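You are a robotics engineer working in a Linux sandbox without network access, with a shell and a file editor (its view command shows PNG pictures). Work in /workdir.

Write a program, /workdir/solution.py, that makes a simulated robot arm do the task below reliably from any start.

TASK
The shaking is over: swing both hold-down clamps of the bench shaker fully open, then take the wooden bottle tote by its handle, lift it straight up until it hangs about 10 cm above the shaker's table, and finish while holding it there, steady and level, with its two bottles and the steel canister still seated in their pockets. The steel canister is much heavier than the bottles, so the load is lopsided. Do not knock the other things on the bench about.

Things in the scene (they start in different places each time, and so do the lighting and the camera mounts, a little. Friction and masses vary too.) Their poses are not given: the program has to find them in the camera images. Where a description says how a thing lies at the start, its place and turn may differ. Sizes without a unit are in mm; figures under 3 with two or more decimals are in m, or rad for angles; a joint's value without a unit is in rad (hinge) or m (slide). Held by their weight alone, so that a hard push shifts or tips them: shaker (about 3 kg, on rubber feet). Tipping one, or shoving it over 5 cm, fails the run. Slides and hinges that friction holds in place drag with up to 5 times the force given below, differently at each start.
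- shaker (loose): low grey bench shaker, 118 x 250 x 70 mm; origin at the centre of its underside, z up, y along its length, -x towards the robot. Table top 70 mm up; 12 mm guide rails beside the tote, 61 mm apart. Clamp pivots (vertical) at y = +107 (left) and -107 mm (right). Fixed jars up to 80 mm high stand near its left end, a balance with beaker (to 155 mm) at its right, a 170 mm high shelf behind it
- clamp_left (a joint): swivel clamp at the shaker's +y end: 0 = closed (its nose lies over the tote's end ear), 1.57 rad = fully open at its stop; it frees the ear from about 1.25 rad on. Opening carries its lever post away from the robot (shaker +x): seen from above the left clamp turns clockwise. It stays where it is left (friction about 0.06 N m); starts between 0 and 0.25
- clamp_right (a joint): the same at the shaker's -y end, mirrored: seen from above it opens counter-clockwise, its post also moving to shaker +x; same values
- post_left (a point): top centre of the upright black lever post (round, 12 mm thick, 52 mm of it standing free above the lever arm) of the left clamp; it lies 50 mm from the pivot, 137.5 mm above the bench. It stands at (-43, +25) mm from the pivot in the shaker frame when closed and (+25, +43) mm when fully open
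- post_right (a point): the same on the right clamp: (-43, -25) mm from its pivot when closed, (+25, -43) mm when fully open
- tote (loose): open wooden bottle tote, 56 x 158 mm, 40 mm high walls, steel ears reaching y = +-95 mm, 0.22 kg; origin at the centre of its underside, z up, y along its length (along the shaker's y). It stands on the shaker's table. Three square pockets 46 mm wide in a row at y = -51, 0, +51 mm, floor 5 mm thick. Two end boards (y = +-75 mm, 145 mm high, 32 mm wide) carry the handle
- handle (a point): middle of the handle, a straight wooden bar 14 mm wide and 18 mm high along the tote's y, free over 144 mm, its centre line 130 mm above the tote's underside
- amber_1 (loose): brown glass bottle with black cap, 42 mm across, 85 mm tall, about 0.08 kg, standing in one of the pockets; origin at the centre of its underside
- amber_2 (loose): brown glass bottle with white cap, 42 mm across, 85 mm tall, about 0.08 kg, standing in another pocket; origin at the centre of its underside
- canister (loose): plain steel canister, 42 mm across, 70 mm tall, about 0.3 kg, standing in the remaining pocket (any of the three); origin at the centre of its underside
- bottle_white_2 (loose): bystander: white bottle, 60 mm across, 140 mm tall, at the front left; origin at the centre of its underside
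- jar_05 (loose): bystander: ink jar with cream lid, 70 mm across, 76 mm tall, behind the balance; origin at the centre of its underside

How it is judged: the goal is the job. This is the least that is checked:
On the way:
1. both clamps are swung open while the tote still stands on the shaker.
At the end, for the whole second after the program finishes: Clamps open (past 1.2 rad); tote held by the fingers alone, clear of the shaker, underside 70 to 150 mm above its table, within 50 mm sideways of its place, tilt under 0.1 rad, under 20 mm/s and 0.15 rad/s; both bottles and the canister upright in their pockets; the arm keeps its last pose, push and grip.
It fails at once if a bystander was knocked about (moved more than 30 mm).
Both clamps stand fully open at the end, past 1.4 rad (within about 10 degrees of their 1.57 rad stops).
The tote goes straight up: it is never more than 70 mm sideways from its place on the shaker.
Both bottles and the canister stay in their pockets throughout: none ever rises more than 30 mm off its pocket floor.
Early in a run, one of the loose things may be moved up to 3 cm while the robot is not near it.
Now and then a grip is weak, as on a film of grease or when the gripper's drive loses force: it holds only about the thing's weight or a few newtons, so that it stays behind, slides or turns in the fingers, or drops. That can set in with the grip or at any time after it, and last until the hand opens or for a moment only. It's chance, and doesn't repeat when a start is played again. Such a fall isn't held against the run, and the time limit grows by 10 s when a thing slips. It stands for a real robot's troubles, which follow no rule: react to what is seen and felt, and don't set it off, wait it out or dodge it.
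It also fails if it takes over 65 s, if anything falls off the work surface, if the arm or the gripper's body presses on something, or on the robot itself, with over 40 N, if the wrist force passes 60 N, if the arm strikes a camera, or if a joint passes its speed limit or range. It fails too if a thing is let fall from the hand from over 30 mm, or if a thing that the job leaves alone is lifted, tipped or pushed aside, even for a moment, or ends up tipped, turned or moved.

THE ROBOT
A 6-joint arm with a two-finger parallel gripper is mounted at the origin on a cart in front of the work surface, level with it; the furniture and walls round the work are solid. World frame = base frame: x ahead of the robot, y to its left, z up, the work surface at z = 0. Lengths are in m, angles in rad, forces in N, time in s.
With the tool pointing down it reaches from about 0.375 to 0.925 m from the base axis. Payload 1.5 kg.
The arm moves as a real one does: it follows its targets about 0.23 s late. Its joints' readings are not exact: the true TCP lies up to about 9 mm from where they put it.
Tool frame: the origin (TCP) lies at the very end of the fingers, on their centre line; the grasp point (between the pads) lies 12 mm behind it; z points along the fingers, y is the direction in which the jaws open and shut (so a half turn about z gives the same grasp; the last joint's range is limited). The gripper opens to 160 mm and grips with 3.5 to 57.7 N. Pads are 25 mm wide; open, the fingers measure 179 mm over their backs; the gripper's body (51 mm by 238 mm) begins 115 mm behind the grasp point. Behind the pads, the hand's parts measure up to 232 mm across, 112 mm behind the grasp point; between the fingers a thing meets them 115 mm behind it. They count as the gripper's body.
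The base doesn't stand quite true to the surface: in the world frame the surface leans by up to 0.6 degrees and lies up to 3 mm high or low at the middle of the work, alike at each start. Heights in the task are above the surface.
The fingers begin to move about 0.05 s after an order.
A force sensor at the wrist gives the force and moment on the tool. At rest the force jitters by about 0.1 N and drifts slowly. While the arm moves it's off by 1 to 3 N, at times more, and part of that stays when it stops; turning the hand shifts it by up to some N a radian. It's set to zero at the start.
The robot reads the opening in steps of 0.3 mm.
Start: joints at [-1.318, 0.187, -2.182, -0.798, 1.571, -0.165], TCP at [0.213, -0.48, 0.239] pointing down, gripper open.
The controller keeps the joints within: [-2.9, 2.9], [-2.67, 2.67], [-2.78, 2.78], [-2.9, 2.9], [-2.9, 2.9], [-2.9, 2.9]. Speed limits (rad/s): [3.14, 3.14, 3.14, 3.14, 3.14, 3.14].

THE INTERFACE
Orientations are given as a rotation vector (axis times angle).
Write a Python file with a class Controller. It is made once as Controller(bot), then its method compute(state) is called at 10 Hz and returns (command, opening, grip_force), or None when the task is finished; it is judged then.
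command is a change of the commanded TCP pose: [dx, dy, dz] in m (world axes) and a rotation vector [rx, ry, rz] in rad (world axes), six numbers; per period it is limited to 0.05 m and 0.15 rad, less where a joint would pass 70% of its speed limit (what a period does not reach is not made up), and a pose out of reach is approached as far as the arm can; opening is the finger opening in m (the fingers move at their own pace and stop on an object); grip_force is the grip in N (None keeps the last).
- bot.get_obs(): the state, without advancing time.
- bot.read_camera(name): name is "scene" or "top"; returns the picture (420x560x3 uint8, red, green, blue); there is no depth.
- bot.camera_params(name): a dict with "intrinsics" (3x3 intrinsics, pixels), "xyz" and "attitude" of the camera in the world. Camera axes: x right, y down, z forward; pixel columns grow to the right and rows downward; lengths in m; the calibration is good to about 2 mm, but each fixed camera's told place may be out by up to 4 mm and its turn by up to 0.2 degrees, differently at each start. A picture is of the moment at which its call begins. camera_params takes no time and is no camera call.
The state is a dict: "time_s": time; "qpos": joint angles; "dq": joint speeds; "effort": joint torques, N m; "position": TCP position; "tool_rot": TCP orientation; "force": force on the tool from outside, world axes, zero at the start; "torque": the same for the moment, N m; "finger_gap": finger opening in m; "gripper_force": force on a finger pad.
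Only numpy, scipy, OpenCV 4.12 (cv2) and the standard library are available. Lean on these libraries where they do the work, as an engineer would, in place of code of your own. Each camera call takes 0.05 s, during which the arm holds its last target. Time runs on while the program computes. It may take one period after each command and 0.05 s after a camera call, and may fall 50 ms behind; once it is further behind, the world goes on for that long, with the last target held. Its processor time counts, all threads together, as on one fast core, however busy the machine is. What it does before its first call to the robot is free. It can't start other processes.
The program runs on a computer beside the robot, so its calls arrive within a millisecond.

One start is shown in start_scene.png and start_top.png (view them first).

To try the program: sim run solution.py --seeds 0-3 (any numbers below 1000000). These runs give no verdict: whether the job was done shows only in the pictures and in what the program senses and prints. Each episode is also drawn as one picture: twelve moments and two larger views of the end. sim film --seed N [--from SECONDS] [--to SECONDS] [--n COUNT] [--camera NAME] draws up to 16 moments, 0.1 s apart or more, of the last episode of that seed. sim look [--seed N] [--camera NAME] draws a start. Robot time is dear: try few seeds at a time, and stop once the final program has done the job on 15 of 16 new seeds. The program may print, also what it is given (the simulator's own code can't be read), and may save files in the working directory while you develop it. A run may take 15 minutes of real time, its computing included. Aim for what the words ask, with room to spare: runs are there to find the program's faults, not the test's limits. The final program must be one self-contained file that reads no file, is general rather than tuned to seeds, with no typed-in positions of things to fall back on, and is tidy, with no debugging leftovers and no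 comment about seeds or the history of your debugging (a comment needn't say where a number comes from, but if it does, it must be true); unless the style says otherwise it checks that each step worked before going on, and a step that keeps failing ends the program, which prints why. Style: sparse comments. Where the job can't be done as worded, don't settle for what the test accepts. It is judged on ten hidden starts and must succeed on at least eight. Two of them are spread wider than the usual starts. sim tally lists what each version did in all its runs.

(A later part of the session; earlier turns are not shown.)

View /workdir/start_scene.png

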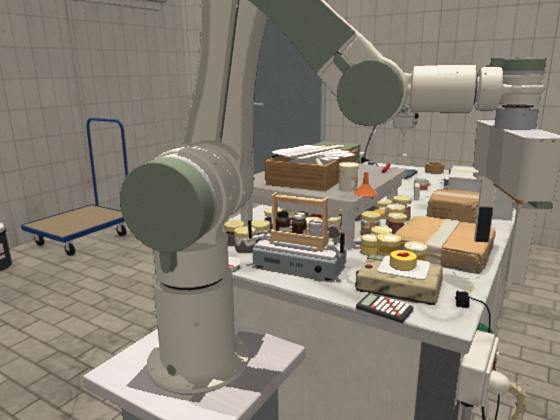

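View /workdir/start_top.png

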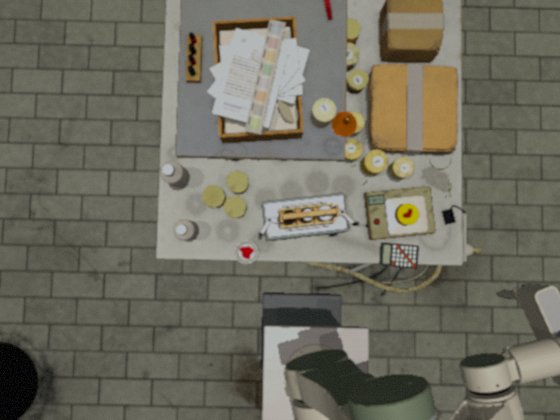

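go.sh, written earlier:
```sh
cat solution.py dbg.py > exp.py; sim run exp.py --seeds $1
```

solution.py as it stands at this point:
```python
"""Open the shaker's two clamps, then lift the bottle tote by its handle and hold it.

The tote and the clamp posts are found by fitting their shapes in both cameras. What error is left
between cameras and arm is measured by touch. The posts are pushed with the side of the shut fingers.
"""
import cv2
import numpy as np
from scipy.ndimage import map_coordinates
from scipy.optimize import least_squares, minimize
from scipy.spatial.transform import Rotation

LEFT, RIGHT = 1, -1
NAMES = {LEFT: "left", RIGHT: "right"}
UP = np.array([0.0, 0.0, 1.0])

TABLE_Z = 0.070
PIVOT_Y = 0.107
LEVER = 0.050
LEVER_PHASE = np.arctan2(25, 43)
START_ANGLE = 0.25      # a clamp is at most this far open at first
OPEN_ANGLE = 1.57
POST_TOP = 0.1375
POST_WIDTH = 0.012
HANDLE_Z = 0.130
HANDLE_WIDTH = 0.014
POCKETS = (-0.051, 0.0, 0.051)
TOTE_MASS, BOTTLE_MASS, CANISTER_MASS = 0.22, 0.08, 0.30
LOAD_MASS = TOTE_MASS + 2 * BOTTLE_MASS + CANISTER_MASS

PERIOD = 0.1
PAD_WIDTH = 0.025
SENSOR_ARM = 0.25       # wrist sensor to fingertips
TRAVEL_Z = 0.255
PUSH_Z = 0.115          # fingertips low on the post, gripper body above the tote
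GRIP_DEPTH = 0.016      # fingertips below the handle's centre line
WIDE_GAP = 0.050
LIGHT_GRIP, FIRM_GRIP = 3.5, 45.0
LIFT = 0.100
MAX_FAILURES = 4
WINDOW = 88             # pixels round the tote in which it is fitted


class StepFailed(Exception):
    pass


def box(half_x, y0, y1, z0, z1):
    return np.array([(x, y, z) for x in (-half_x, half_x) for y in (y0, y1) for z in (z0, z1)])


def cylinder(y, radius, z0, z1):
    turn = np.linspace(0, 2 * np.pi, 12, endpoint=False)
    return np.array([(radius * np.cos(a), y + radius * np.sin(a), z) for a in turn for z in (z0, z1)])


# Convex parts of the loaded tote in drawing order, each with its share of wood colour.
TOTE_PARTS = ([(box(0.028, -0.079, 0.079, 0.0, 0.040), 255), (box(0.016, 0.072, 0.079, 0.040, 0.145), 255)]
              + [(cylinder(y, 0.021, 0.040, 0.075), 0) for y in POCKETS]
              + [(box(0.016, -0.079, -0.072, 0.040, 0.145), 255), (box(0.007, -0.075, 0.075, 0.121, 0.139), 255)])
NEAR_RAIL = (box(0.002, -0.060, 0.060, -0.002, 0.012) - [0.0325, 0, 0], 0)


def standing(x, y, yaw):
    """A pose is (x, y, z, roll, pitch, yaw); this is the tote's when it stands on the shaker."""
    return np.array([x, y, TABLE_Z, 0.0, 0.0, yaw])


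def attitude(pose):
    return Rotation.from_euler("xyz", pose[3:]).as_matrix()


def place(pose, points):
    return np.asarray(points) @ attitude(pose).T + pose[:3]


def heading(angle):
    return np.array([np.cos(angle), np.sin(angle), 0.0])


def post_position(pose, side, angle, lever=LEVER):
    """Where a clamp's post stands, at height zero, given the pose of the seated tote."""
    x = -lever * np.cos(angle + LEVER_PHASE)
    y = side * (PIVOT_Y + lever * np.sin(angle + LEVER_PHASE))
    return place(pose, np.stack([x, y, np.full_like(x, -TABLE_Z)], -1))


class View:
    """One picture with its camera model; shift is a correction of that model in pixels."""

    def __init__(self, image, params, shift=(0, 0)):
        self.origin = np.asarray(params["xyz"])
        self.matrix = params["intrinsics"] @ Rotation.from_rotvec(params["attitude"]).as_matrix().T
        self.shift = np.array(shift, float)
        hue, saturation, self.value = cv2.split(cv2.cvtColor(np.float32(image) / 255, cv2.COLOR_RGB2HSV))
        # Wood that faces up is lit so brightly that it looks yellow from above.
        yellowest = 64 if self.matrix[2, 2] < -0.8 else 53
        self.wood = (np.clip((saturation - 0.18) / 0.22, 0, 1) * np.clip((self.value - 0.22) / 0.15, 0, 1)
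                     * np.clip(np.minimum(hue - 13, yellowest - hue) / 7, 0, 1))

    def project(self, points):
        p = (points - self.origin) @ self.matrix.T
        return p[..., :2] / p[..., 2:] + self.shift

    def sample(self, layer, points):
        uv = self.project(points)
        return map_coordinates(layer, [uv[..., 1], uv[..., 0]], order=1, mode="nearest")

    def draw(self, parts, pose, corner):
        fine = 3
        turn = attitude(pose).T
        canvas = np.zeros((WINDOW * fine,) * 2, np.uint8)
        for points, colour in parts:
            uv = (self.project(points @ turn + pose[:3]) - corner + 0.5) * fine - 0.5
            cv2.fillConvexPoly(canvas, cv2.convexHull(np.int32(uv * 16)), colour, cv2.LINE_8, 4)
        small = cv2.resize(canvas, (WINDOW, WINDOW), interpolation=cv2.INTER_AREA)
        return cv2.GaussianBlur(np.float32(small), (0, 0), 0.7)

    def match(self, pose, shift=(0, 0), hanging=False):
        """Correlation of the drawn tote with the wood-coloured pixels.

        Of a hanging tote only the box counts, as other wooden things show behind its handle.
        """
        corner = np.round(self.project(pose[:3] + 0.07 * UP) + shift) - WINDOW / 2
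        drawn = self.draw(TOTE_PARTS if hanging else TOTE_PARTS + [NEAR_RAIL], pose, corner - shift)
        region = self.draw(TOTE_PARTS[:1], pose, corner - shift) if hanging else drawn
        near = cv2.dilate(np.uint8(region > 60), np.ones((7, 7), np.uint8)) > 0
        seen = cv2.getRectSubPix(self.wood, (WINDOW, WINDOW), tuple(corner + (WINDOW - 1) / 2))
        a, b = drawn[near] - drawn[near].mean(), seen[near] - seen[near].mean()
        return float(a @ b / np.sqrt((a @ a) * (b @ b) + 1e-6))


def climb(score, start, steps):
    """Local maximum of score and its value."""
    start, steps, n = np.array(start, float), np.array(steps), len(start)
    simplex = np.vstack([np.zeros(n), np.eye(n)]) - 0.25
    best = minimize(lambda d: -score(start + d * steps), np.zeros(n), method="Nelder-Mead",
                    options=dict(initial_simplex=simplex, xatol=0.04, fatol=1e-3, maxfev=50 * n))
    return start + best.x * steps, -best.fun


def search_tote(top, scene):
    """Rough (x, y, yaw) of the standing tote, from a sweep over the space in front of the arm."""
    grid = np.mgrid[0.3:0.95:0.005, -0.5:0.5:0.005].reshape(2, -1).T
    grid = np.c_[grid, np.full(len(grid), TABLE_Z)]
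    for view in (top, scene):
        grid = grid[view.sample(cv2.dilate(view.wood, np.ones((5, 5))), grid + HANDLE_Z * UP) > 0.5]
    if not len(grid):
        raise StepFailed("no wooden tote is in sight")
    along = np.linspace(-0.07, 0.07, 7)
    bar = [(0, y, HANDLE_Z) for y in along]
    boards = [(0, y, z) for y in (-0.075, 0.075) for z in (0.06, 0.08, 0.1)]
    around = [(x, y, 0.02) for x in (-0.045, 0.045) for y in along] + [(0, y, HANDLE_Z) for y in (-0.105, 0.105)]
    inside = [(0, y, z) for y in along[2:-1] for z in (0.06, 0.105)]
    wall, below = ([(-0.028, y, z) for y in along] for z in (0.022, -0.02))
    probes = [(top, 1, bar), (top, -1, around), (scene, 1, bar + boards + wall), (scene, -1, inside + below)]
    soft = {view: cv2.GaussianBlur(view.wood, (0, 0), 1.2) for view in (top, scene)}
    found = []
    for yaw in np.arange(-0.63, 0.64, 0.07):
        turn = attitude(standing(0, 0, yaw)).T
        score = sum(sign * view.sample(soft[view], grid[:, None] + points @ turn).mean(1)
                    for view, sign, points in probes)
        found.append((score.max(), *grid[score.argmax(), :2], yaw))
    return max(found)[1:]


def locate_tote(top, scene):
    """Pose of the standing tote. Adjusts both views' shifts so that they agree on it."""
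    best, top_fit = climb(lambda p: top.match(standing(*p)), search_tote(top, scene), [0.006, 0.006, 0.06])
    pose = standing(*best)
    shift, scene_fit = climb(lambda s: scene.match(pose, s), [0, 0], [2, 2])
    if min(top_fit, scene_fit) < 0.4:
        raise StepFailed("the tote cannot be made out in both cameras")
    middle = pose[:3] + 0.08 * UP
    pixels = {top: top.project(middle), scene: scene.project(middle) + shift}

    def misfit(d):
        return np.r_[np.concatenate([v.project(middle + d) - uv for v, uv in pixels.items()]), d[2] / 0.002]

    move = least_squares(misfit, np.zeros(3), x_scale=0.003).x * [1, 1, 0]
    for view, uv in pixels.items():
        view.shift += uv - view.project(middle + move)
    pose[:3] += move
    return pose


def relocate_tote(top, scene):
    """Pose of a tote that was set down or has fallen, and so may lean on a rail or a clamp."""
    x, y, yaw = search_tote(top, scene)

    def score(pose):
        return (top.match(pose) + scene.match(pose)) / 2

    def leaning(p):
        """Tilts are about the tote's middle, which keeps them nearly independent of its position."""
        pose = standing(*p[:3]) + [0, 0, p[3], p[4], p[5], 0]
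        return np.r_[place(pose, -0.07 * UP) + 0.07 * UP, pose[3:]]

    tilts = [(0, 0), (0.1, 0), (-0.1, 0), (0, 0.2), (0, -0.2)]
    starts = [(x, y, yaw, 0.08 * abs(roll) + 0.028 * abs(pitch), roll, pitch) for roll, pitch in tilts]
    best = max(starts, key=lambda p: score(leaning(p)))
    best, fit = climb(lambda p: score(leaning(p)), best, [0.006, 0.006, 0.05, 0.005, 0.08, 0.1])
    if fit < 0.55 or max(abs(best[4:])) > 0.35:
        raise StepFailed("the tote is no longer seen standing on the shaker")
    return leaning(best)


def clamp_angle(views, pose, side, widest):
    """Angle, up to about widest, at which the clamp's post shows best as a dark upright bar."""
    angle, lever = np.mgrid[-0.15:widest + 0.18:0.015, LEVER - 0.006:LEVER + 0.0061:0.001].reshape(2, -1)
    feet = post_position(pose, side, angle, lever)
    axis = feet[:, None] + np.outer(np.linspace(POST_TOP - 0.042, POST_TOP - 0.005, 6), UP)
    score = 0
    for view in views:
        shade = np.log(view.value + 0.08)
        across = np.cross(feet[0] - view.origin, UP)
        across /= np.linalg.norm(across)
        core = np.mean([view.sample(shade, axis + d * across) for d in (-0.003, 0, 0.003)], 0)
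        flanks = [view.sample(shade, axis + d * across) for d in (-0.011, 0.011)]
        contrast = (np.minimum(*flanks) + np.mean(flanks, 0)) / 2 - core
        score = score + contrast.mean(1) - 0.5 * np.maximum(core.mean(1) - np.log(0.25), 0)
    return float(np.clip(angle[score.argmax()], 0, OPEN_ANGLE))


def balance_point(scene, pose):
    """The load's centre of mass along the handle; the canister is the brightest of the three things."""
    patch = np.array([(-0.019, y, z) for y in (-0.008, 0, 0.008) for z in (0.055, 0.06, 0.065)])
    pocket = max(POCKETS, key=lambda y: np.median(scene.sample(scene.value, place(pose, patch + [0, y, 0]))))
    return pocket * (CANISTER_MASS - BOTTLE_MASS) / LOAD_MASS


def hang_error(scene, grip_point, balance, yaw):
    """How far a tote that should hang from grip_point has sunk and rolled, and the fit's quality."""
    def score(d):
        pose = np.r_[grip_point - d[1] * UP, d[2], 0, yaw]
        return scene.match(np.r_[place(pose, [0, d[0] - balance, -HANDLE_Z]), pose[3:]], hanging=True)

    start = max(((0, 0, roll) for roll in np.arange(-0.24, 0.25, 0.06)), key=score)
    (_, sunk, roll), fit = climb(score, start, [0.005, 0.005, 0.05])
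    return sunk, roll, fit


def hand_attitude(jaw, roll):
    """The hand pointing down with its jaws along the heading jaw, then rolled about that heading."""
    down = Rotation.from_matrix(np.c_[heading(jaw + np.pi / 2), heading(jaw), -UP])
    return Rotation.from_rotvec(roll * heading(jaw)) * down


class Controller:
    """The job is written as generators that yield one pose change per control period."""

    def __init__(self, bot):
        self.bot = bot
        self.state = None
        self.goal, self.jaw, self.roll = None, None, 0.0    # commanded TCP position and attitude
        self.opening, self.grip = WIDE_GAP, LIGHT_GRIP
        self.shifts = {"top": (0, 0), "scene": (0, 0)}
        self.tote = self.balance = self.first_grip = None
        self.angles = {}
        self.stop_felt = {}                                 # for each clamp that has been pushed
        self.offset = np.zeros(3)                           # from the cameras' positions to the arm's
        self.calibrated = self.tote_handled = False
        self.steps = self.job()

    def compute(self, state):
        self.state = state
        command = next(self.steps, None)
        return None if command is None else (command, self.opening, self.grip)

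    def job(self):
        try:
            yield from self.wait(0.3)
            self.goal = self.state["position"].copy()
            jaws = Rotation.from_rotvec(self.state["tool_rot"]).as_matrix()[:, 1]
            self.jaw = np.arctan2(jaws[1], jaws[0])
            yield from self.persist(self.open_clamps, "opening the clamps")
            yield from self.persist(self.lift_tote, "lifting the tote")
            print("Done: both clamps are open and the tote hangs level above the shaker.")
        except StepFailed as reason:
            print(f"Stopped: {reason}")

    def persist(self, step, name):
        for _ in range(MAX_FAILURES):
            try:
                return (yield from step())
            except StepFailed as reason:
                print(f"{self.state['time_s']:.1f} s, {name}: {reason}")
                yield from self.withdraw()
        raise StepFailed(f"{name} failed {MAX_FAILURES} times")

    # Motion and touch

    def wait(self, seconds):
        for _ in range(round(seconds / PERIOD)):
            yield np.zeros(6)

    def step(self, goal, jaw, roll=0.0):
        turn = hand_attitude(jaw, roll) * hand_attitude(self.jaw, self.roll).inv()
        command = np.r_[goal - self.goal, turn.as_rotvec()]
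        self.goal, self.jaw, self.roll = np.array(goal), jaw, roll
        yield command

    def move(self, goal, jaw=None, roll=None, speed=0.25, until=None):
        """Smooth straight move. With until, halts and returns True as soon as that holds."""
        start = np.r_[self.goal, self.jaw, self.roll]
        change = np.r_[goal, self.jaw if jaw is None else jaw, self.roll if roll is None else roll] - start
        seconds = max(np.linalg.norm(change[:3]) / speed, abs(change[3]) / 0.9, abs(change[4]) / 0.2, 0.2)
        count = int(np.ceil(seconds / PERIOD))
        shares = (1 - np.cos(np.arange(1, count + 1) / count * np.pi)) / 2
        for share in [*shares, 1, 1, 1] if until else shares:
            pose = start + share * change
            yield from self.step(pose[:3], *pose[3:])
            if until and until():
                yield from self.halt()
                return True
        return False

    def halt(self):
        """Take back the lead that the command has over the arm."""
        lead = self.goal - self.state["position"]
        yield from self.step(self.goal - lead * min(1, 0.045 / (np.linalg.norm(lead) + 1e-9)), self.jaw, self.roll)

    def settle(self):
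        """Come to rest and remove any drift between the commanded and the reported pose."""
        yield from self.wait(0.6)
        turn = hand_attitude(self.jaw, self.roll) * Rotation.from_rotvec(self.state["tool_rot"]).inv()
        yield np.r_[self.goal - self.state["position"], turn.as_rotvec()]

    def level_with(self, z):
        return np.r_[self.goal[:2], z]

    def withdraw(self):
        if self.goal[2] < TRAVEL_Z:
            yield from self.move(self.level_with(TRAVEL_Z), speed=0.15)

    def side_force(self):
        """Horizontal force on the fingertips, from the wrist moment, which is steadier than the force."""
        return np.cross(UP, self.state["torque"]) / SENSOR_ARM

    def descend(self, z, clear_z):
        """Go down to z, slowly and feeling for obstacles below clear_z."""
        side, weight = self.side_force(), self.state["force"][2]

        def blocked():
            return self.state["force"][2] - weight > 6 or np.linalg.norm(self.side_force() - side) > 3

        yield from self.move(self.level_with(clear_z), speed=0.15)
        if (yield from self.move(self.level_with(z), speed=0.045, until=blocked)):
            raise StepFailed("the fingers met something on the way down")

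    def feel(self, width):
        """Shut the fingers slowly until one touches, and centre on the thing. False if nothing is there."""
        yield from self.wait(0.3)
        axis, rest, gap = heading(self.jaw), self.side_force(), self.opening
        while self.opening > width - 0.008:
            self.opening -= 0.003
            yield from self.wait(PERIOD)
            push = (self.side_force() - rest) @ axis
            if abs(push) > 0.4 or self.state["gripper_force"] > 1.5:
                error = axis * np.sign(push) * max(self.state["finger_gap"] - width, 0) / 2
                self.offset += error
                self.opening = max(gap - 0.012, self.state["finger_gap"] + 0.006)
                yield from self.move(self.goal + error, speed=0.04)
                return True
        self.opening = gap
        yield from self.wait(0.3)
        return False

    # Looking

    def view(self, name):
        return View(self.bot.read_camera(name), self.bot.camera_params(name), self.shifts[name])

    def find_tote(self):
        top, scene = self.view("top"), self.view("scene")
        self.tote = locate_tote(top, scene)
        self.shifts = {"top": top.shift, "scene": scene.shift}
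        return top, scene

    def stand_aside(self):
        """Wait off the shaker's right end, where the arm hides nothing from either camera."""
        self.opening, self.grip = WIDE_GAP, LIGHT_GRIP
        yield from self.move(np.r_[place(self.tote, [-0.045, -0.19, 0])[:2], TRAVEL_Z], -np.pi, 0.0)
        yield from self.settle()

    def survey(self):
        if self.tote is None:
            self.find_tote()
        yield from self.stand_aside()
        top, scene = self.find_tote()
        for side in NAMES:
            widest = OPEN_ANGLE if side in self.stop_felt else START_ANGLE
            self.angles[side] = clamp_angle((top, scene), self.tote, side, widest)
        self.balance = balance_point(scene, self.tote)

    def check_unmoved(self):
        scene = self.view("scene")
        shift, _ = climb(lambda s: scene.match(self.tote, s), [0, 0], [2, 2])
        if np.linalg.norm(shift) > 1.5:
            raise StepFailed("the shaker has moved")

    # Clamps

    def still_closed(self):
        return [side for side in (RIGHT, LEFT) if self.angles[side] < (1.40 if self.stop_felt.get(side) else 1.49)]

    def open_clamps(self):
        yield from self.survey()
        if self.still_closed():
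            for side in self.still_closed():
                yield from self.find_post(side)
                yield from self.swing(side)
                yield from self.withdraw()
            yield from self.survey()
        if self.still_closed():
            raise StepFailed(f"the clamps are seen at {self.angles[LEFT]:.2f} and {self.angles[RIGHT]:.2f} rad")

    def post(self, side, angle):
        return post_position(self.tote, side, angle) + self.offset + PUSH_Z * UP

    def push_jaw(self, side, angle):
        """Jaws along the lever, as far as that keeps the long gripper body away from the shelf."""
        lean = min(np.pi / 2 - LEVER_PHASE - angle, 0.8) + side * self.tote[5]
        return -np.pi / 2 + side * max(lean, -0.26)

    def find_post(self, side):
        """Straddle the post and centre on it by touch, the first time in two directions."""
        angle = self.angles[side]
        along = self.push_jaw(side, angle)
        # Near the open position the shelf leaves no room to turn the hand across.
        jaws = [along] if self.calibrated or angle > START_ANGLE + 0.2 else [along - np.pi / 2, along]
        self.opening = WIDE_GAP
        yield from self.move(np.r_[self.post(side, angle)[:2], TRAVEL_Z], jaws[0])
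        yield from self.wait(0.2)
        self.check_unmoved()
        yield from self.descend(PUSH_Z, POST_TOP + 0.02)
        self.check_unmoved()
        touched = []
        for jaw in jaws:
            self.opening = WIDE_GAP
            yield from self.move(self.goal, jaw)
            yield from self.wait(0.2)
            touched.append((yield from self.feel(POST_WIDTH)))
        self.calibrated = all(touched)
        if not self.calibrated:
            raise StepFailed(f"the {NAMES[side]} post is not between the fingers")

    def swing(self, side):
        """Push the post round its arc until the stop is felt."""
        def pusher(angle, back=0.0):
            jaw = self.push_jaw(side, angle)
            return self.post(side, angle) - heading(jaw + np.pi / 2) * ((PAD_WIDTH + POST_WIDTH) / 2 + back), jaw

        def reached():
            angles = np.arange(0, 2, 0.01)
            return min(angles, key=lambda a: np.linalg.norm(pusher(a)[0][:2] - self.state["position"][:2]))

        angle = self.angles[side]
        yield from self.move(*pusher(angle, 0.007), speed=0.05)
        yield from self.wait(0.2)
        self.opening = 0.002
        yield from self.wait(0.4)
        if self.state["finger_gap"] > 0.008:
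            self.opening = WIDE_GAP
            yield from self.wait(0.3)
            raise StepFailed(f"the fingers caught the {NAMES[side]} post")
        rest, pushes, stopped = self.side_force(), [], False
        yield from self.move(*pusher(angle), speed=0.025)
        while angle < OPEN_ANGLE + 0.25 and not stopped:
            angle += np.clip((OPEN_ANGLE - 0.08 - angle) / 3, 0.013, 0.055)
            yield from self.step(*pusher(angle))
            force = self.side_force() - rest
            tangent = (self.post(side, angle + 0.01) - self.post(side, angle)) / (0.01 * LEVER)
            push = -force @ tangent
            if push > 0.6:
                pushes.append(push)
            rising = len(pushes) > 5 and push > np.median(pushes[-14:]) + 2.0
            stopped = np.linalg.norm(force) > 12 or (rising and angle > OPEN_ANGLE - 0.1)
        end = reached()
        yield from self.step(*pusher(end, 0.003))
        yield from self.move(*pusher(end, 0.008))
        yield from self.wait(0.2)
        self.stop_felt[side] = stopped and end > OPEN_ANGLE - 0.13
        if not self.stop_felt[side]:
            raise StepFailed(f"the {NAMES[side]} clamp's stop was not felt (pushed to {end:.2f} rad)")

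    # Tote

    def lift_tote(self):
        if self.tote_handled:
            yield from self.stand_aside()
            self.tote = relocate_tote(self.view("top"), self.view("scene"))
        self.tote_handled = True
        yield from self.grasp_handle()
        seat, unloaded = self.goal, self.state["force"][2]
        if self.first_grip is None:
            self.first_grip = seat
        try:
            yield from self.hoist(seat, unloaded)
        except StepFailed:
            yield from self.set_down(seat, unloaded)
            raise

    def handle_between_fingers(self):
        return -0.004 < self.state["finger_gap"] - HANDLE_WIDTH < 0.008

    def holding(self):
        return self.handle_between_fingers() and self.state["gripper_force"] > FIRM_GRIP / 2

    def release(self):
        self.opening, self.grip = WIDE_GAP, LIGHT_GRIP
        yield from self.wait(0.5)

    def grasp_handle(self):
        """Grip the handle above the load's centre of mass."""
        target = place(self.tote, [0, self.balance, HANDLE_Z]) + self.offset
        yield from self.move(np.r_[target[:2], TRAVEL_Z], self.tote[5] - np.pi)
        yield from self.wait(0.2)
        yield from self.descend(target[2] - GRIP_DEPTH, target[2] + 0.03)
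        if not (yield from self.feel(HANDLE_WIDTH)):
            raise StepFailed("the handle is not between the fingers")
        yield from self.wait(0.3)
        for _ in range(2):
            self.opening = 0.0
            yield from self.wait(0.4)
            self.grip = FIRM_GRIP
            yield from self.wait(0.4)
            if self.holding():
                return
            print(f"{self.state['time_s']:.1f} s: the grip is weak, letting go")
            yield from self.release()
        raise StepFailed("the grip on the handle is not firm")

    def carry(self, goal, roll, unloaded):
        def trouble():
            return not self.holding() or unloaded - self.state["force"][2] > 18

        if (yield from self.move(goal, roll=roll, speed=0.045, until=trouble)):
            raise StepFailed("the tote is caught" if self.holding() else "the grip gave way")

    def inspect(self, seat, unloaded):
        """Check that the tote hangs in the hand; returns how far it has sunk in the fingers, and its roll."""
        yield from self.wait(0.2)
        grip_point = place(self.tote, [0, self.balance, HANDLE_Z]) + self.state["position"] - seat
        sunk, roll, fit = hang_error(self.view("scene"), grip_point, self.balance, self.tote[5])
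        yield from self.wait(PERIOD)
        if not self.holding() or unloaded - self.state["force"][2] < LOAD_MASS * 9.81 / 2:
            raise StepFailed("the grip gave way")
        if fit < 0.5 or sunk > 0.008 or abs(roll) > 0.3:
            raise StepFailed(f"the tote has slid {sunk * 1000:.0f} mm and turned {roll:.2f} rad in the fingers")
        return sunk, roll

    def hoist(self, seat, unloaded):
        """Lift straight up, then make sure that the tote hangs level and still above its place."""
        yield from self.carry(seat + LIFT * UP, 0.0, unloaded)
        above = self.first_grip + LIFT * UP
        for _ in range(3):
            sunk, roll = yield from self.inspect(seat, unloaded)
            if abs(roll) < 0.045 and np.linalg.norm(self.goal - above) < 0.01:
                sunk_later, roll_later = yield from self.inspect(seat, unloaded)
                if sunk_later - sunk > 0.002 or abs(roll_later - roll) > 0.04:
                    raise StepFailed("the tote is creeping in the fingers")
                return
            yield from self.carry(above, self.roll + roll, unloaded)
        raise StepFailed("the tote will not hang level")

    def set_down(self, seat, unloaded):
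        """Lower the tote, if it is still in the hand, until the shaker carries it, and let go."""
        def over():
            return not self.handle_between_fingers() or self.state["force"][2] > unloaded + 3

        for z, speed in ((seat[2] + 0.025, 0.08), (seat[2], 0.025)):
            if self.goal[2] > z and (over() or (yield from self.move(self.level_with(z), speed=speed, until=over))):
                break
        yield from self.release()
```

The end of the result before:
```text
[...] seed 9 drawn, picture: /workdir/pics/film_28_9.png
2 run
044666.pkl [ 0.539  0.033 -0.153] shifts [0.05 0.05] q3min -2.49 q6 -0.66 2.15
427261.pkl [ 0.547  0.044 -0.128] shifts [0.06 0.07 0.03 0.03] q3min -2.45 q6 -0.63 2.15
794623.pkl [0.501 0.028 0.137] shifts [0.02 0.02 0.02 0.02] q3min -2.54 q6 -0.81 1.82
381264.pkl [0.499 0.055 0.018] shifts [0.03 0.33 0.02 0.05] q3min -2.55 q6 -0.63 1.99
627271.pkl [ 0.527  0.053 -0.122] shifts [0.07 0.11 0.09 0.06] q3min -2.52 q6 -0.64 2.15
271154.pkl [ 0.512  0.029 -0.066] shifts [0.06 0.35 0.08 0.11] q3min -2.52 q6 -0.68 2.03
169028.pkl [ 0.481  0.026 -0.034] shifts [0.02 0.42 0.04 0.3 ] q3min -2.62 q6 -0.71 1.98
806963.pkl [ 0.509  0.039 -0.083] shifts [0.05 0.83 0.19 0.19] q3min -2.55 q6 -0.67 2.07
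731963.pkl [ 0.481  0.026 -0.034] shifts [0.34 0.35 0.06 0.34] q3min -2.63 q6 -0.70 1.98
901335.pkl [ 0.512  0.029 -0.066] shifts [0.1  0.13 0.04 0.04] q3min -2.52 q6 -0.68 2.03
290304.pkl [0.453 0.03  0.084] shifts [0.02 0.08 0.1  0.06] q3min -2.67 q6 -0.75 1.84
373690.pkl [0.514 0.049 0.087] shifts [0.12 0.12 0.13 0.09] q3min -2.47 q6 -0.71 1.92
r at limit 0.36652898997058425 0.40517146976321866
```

```bash
cd /workdir; python3 - <<'E'
s=open('solution.py').read()
def rep(a,b):
    global s
    assert s.count(a)==1,a
    s=s.replace(a,b)
rep("def check_unmoved(self):","def check_unmoved(self, pixels):")
rep("np.linalg.norm(shift) > 1.5","np.linalg.norm(shift) > pixels")
rep('''        self.check_unmoved()
        yield from self.descend(PUSH_Z, POST_TOP + 0.02)
        self.check_unmoved()
''','''        self.check_unmoved(pixels=1.5)
        yield from self.descend(PUSH_Z, POST_TOP + 0.02)
        self.check_unmoved(pixels=3.0)      # the hand now hides part of the tote
''')
open('solution.py','w').write(s)
E
sim run solution.py --seeds 100-107
cat > ends.py <<'E'
import sys,glob,cv2,numpy as np,os
ims=[]
for s in range(int(sys.argv[1]),int(sys.argv[2])+1):
    f=max(glob.glob('pics/film_*_%d.png'%s),key=os.path.getmtime);im=cv2.imread(f)
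    a=np.vstack([im[810:1000,850:1050],im[810:1000,230:430]]);a=cv2.resize(a,None,fx=2.4,fy=2.4,interpolation=cv2.INTER_CUBIC)
    cv2.putText(a,str(s),(5,25),0,.9,(0,0,255),2);ims.append(a)
cv2.imwrite('z.png',np.vstack([np.hstack(ims[i:i+4]) for i in range(0,len(ims),4)]))
E
python3 ends.py 100 107
```

View /workdir/z.png

```text
seed 100: ran (44.58 s, 1.28 s of it while the program computed)
  peaks (forces smoothed over 0.04 s; joint_speed as a share of its limit): {'wrist_N': 7.81, 'joint_speed': 0.45}
  printed:
    Done: both clamps are open and the tote hangs level above the shaker.
seed 101: ran (45.1 s, 1.3 s of it while the program computed)
  peaks (forces smoothed over 0.04 s; joint_speed as a share of its limit): {'wrist_N': 8.76, 'joint_speed': 0.43}
  printed:
    Done: both clamps are open and the tote hangs level above the shaker.
seed 102: ran (44.0 s, 1.0 s of it while the program computed)
  peaks (forces smoothed over 0.04 s; joint_speed as a share of its limit): {'wrist_N': 9.23, 'joint_speed': 0.44}
  printed:
    Done: both clamps are open and the tote hangs level above the shaker.
seed 103: ran (44.41 s, 1.71 s of it while the program computed)
  peaks (forces smoothed over 0.04 s; joint_speed as a share of its limit): {'wrist_N': 9.44, 'joint_speed': 0.43}
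  printed:
    Done: both clamps are open and the tote hangs level above the shaker.
seed 104: ran (45.9 s, 1.0 s of it while the program computed)
  peaks (forces smoothed over 0.04 s; joint_speed as a share of its limit): {'wrist_N': 13.72, 'joint_speed': 0.43}
  printed:
    Done: both clamps are open and the tote hangs level above the shaker.
seed 105: ran (44.43 s, 1.33 s of it while the program computed)
  peaks (forces smoothed over 0.04 s; joint_speed as a share of its limit): {'wrist_N': 12.57, 'joint_speed': 0.45}
  printed:
    Done: both clamps are open and the tote hangs level above the shaker.
seed 106: ran (45.73 s, 1.63 s of it while the program computed)
  peaks (forces smoothed over 0.04 s; joint_speed as a share of its limit): {'wrist_N': 12.42, 'joint_speed': 0.46}
  printed:
    Done: both clamps are open and the tote hangs level above the shaker.
seed 107: ran (44.15 s, 0.95 s of it while the program computed)
  peaks (forces smoothed over 0.04 s; joint_speed as a share of its limit): {'wrist_N': 7.74, 'joint_speed': 0.42}
  printed:
    Done: both clamps are open and the tote hangs level above the shaker.
seed 100 drawn, picture: /workdir/pics/film_36_100.png
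seed 101 drawn, picture: /workdir/pics/film_36_101.png
seed 102 drawn, picture: /workdir/pics/film_36_102.png
seed 103 drawn, picture: /workdir/pics/film_36_103.png
seed 104 drawn, picture: /workdir/pics/film_36_104.png
seed 105 drawn, picture: /workdir/pics/film_36_105.png
seed 106 drawn, picture: /workdir/pics/film_36_106.png
seed 107 drawn, picture: /workdir/pics/film_36_107.png
8 run
```

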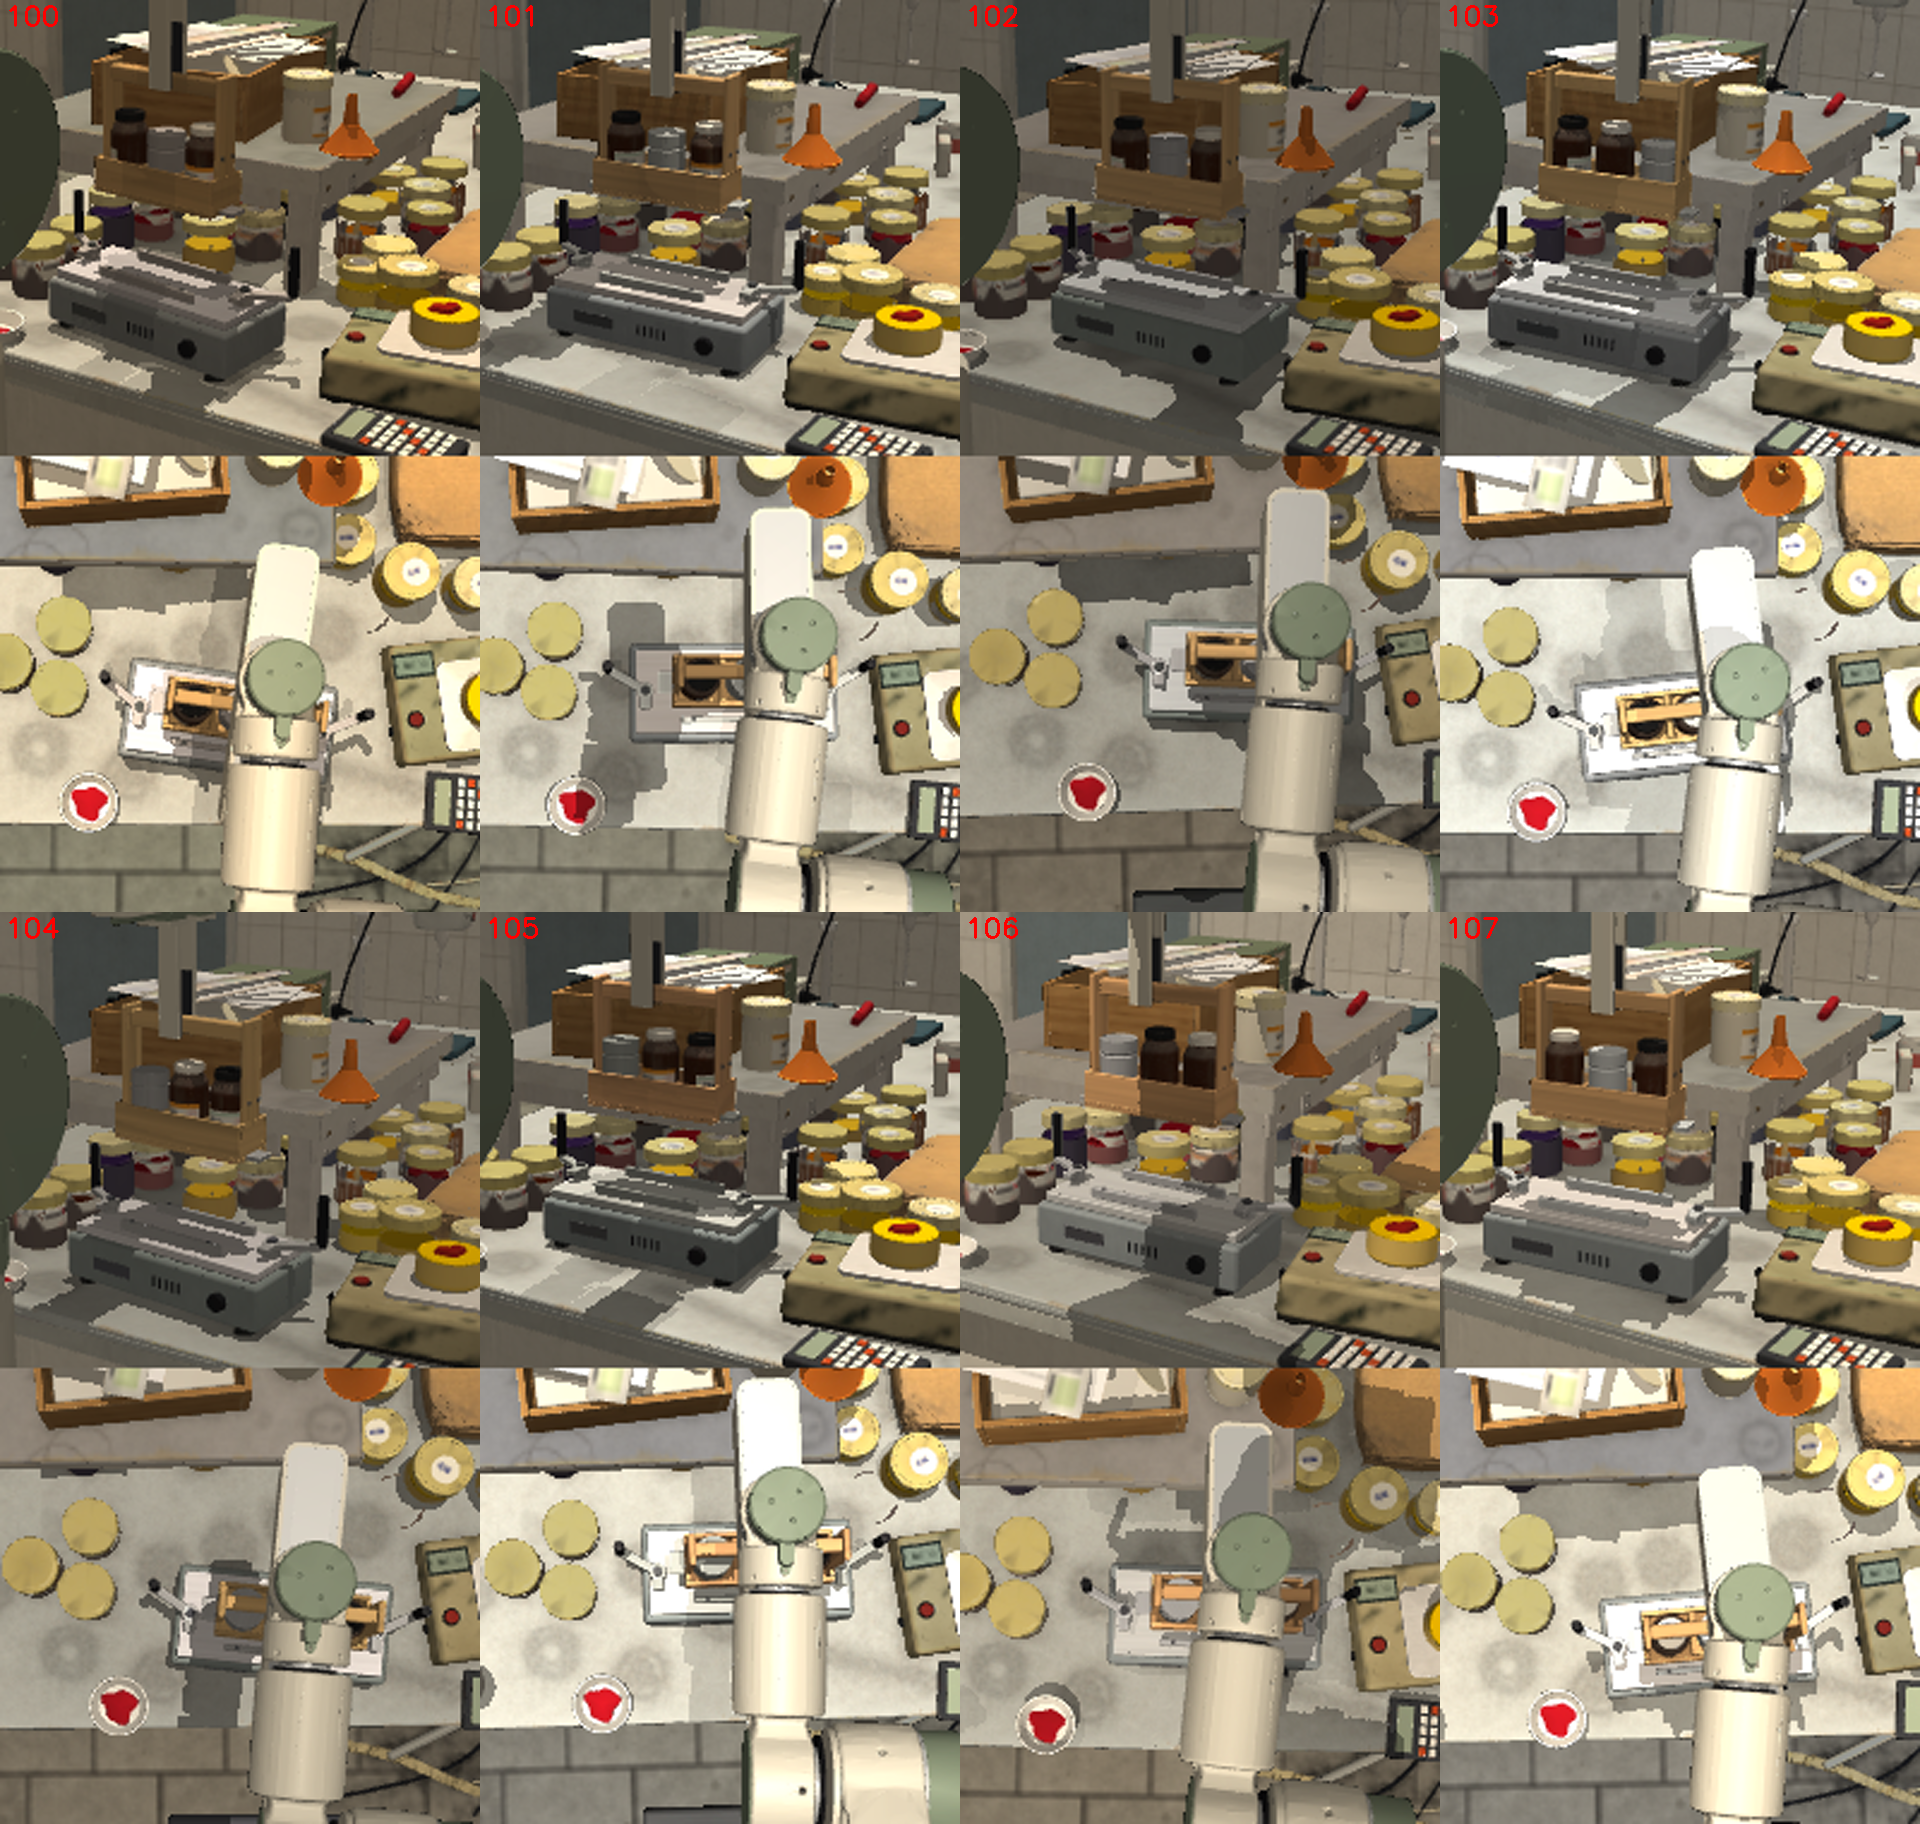

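```bash
cd /workdir; sim run solution.py --seeds 108-115 | grep -v drawn; python3 ends.py 108 115
```

View /workdir/z.png

```text
seed 108: ran (45.28 s, 0.97 s of it while the program computed)
  peaks (forces smoothed over 0.04 s; joint_speed as a share of its limit): {'wrist_N': 14.29, 'joint_speed': 0.43}
  printed:
    Done: both clamps are open and the tote hangs level above the shaker.
seed 109: ran (45.42 s, 1.02 s of it while the program computed)
  peaks (forces smoothed over 0.04 s; joint_speed as a share of its limit): {'wrist_N': 11.2, 'joint_speed': 0.44}
  printed:
    Done: both clamps are open and the tote hangs level above the shaker.
seed 110: ran (45.43 s, 1.43 s of it while the program computed)
  peaks (forces smoothed over 0.04 s; joint_speed as a share of its limit): {'wrist_N': 9.22, 'joint_speed': 0.45}
  printed:
    Done: both clamps are open and the tote hangs level above the shaker.
seed 111: ran (45.97 s, 1.87 s of it while the program computed)
  peaks (forces smoothed over 0.04 s; joint_speed as a share of its limit): {'wrist_N': 11.58, 'joint_speed': 0.43}
  printed:
    Done: both clamps are open and the tote hangs level above the shaker.
seed 112: ran (45.58 s, 1.38 s of it while the program computed)
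  peaks (forces smoothed over 0.04 s; joint_speed as a share of its limit): {'wrist_N': 12.52, 'joint_speed': 0.45}
  printed:
    Done: both clamps are open and the tote hangs level above the shaker.
seed 113: ran (44.55 s, 1.55 s of it while the program computed)
  peaks (forces smoothed over 0.04 s; joint_speed as a share of its limit): {'wrist_N': 8.69, 'joint_speed': 0.43}
  printed:
    Done: both clamps are open and the tote hangs level above the shaker.
seed 114: ran (45.0 s, 0.5 s of it while the program computed)
  peaks (forces smoothed over 0.04 s; joint_speed as a share of its limit): {'wrist_N': 8.95, 'joint_speed': 0.42}
  printed:
    Done: both clamps are open and the tote hangs level above the shaker.
seed 115: ran (44.06 s, 0.86 s of it while the program computed)
  peaks (forces smoothed over 0.04 s; joint_speed as a share of its limit): {'wrist_N': 8.27, 'joint_speed': 0.43}
  printed:
    Done: both clamps are open and the tote hangs level above the shaker.
8 run
```

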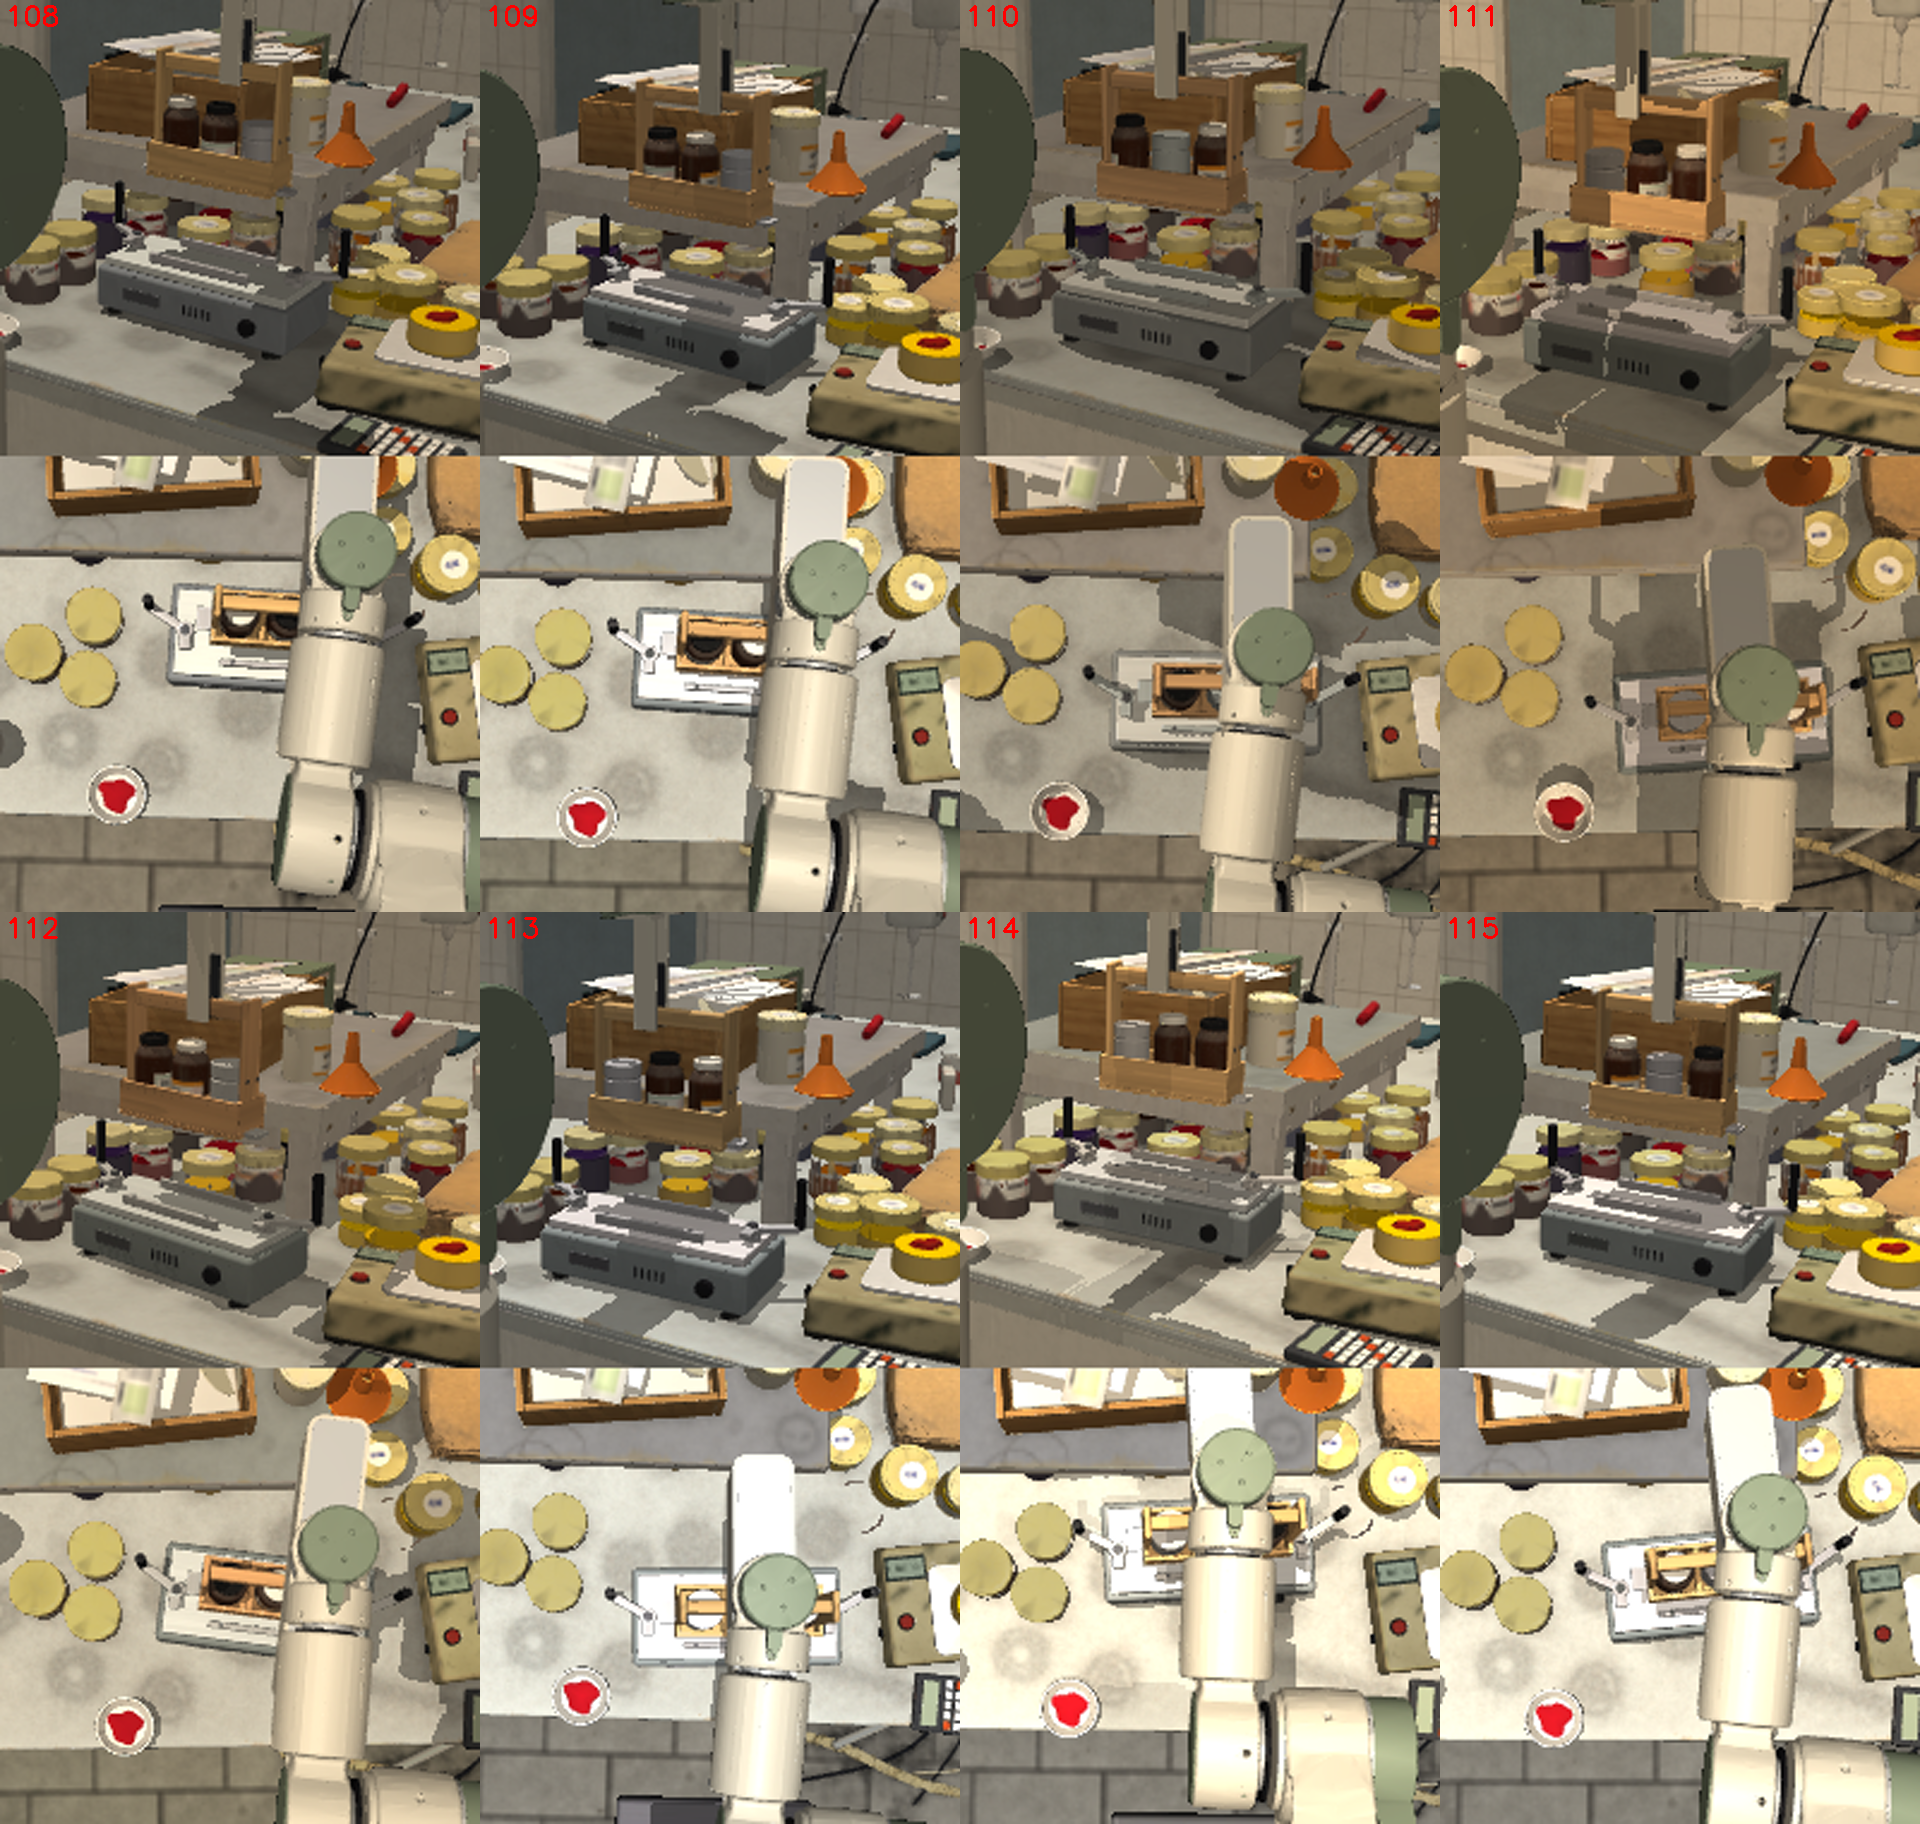

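```bash
cd /workdir; sim tally; grep -n "again\|at_stop\|tote_handled\|open(\|seed" solution.py; sed -n '/def persist/,/failed {MAX/p;/def lift_tote/,/raise$/p' solution.py; mkdir -p dev; mv grab.py mont.py vis.py ctl1.py exp*.py dbg.py inj.py t*.py lg.py sn.py pl.py ends.py go.sh z*.png o?.png m_*.png data dev/; ls
```

```text
version 1, grab.py: 14 runs, on seeds 0-13; peak wrist force 0 N, highest fall 0 mm, largest shift of a thing to be left alone 0 mm
version 2, exp.py: 1 runs, on seeds 0; peak wrist force 43 N, highest fall 0 mm, largest shift of a thing to be left alone 0 mm
version 3, exp.py: 1 runs, on seeds 0; peak wrist force 60 N, highest fall 0 mm, largest shift of a thing to be left alone 0 mm
version 4, exp.py: 1 runs, on seeds 0; peak wrist force 10 N, highest fall 0 mm, largest shift of a thing to be left alone 0 mm
version 5, exp.py: 4 runs, on seeds 1-4; peak wrist force 16 N, highest fall 0 mm, largest shift of a thing to be left alone 0 mm
version 6, exp2.py: 1 runs, on seeds 5; peak wrist force 9 N, highest fall 55 mm, largest shift of a thing to be left alone 0 mm
version 7, exp2.py: 1 runs, on seeds 6; peak wrist force 13 N, highest fall 46 mm, largest shift of a thing to be left alone 0 mm
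version 8, exp2.py: 3 runs, on seeds 5-7; peak wrist force 11 N, highest fall 45 mm, largest shift of a thing to be left alone 0 mm
version 9, exp.py: 2 runs, on seeds 8-9; peak wrist force 8 N, highest fall 0 mm, largest shift of a thing to be left alone 0 mm
version 10, solution.py as it stands: 16 runs, on seeds 100-115; peak wrist force 14 N, highest fall 1 mm, largest shift of a thing to be left alone 0 mm
261:        self.calibrated = self.tote_handled = False
489:        if self.tote_handled:
492:        self.tote_handled = True
    def persist(self, step, name):
        for _ in range(MAX_FAILURES):
            try:
                return (yield from step())
            except StepFailed as reason:
                print(f"{self.state['time_s']:.1f} s, {name}: {reason}")
                yield from self.withdraw()
        raise StepFailed(f"{name} failed {MAX_FAILURES} times")
    def lift_tote(self):
        if self.tote_handled:
            yield from self.stand_aside()
            self.tote = relocate_tote(self.view("top"), self.view("scene"))
        self.tote_handled = True
        yield from self.grasp_handle()
        seat, unloaded = self.goal, self.state["force"][2]
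        if self.first_grip is None:
            self.first_grip = seat
        try:
            yield from self.hoist(seat, unloaded)
        except StepFailed:
            yield from self.set_down(seat, unloaded)
            raise
dev
pics
solution.py
start_scene.png
start_top.png
```

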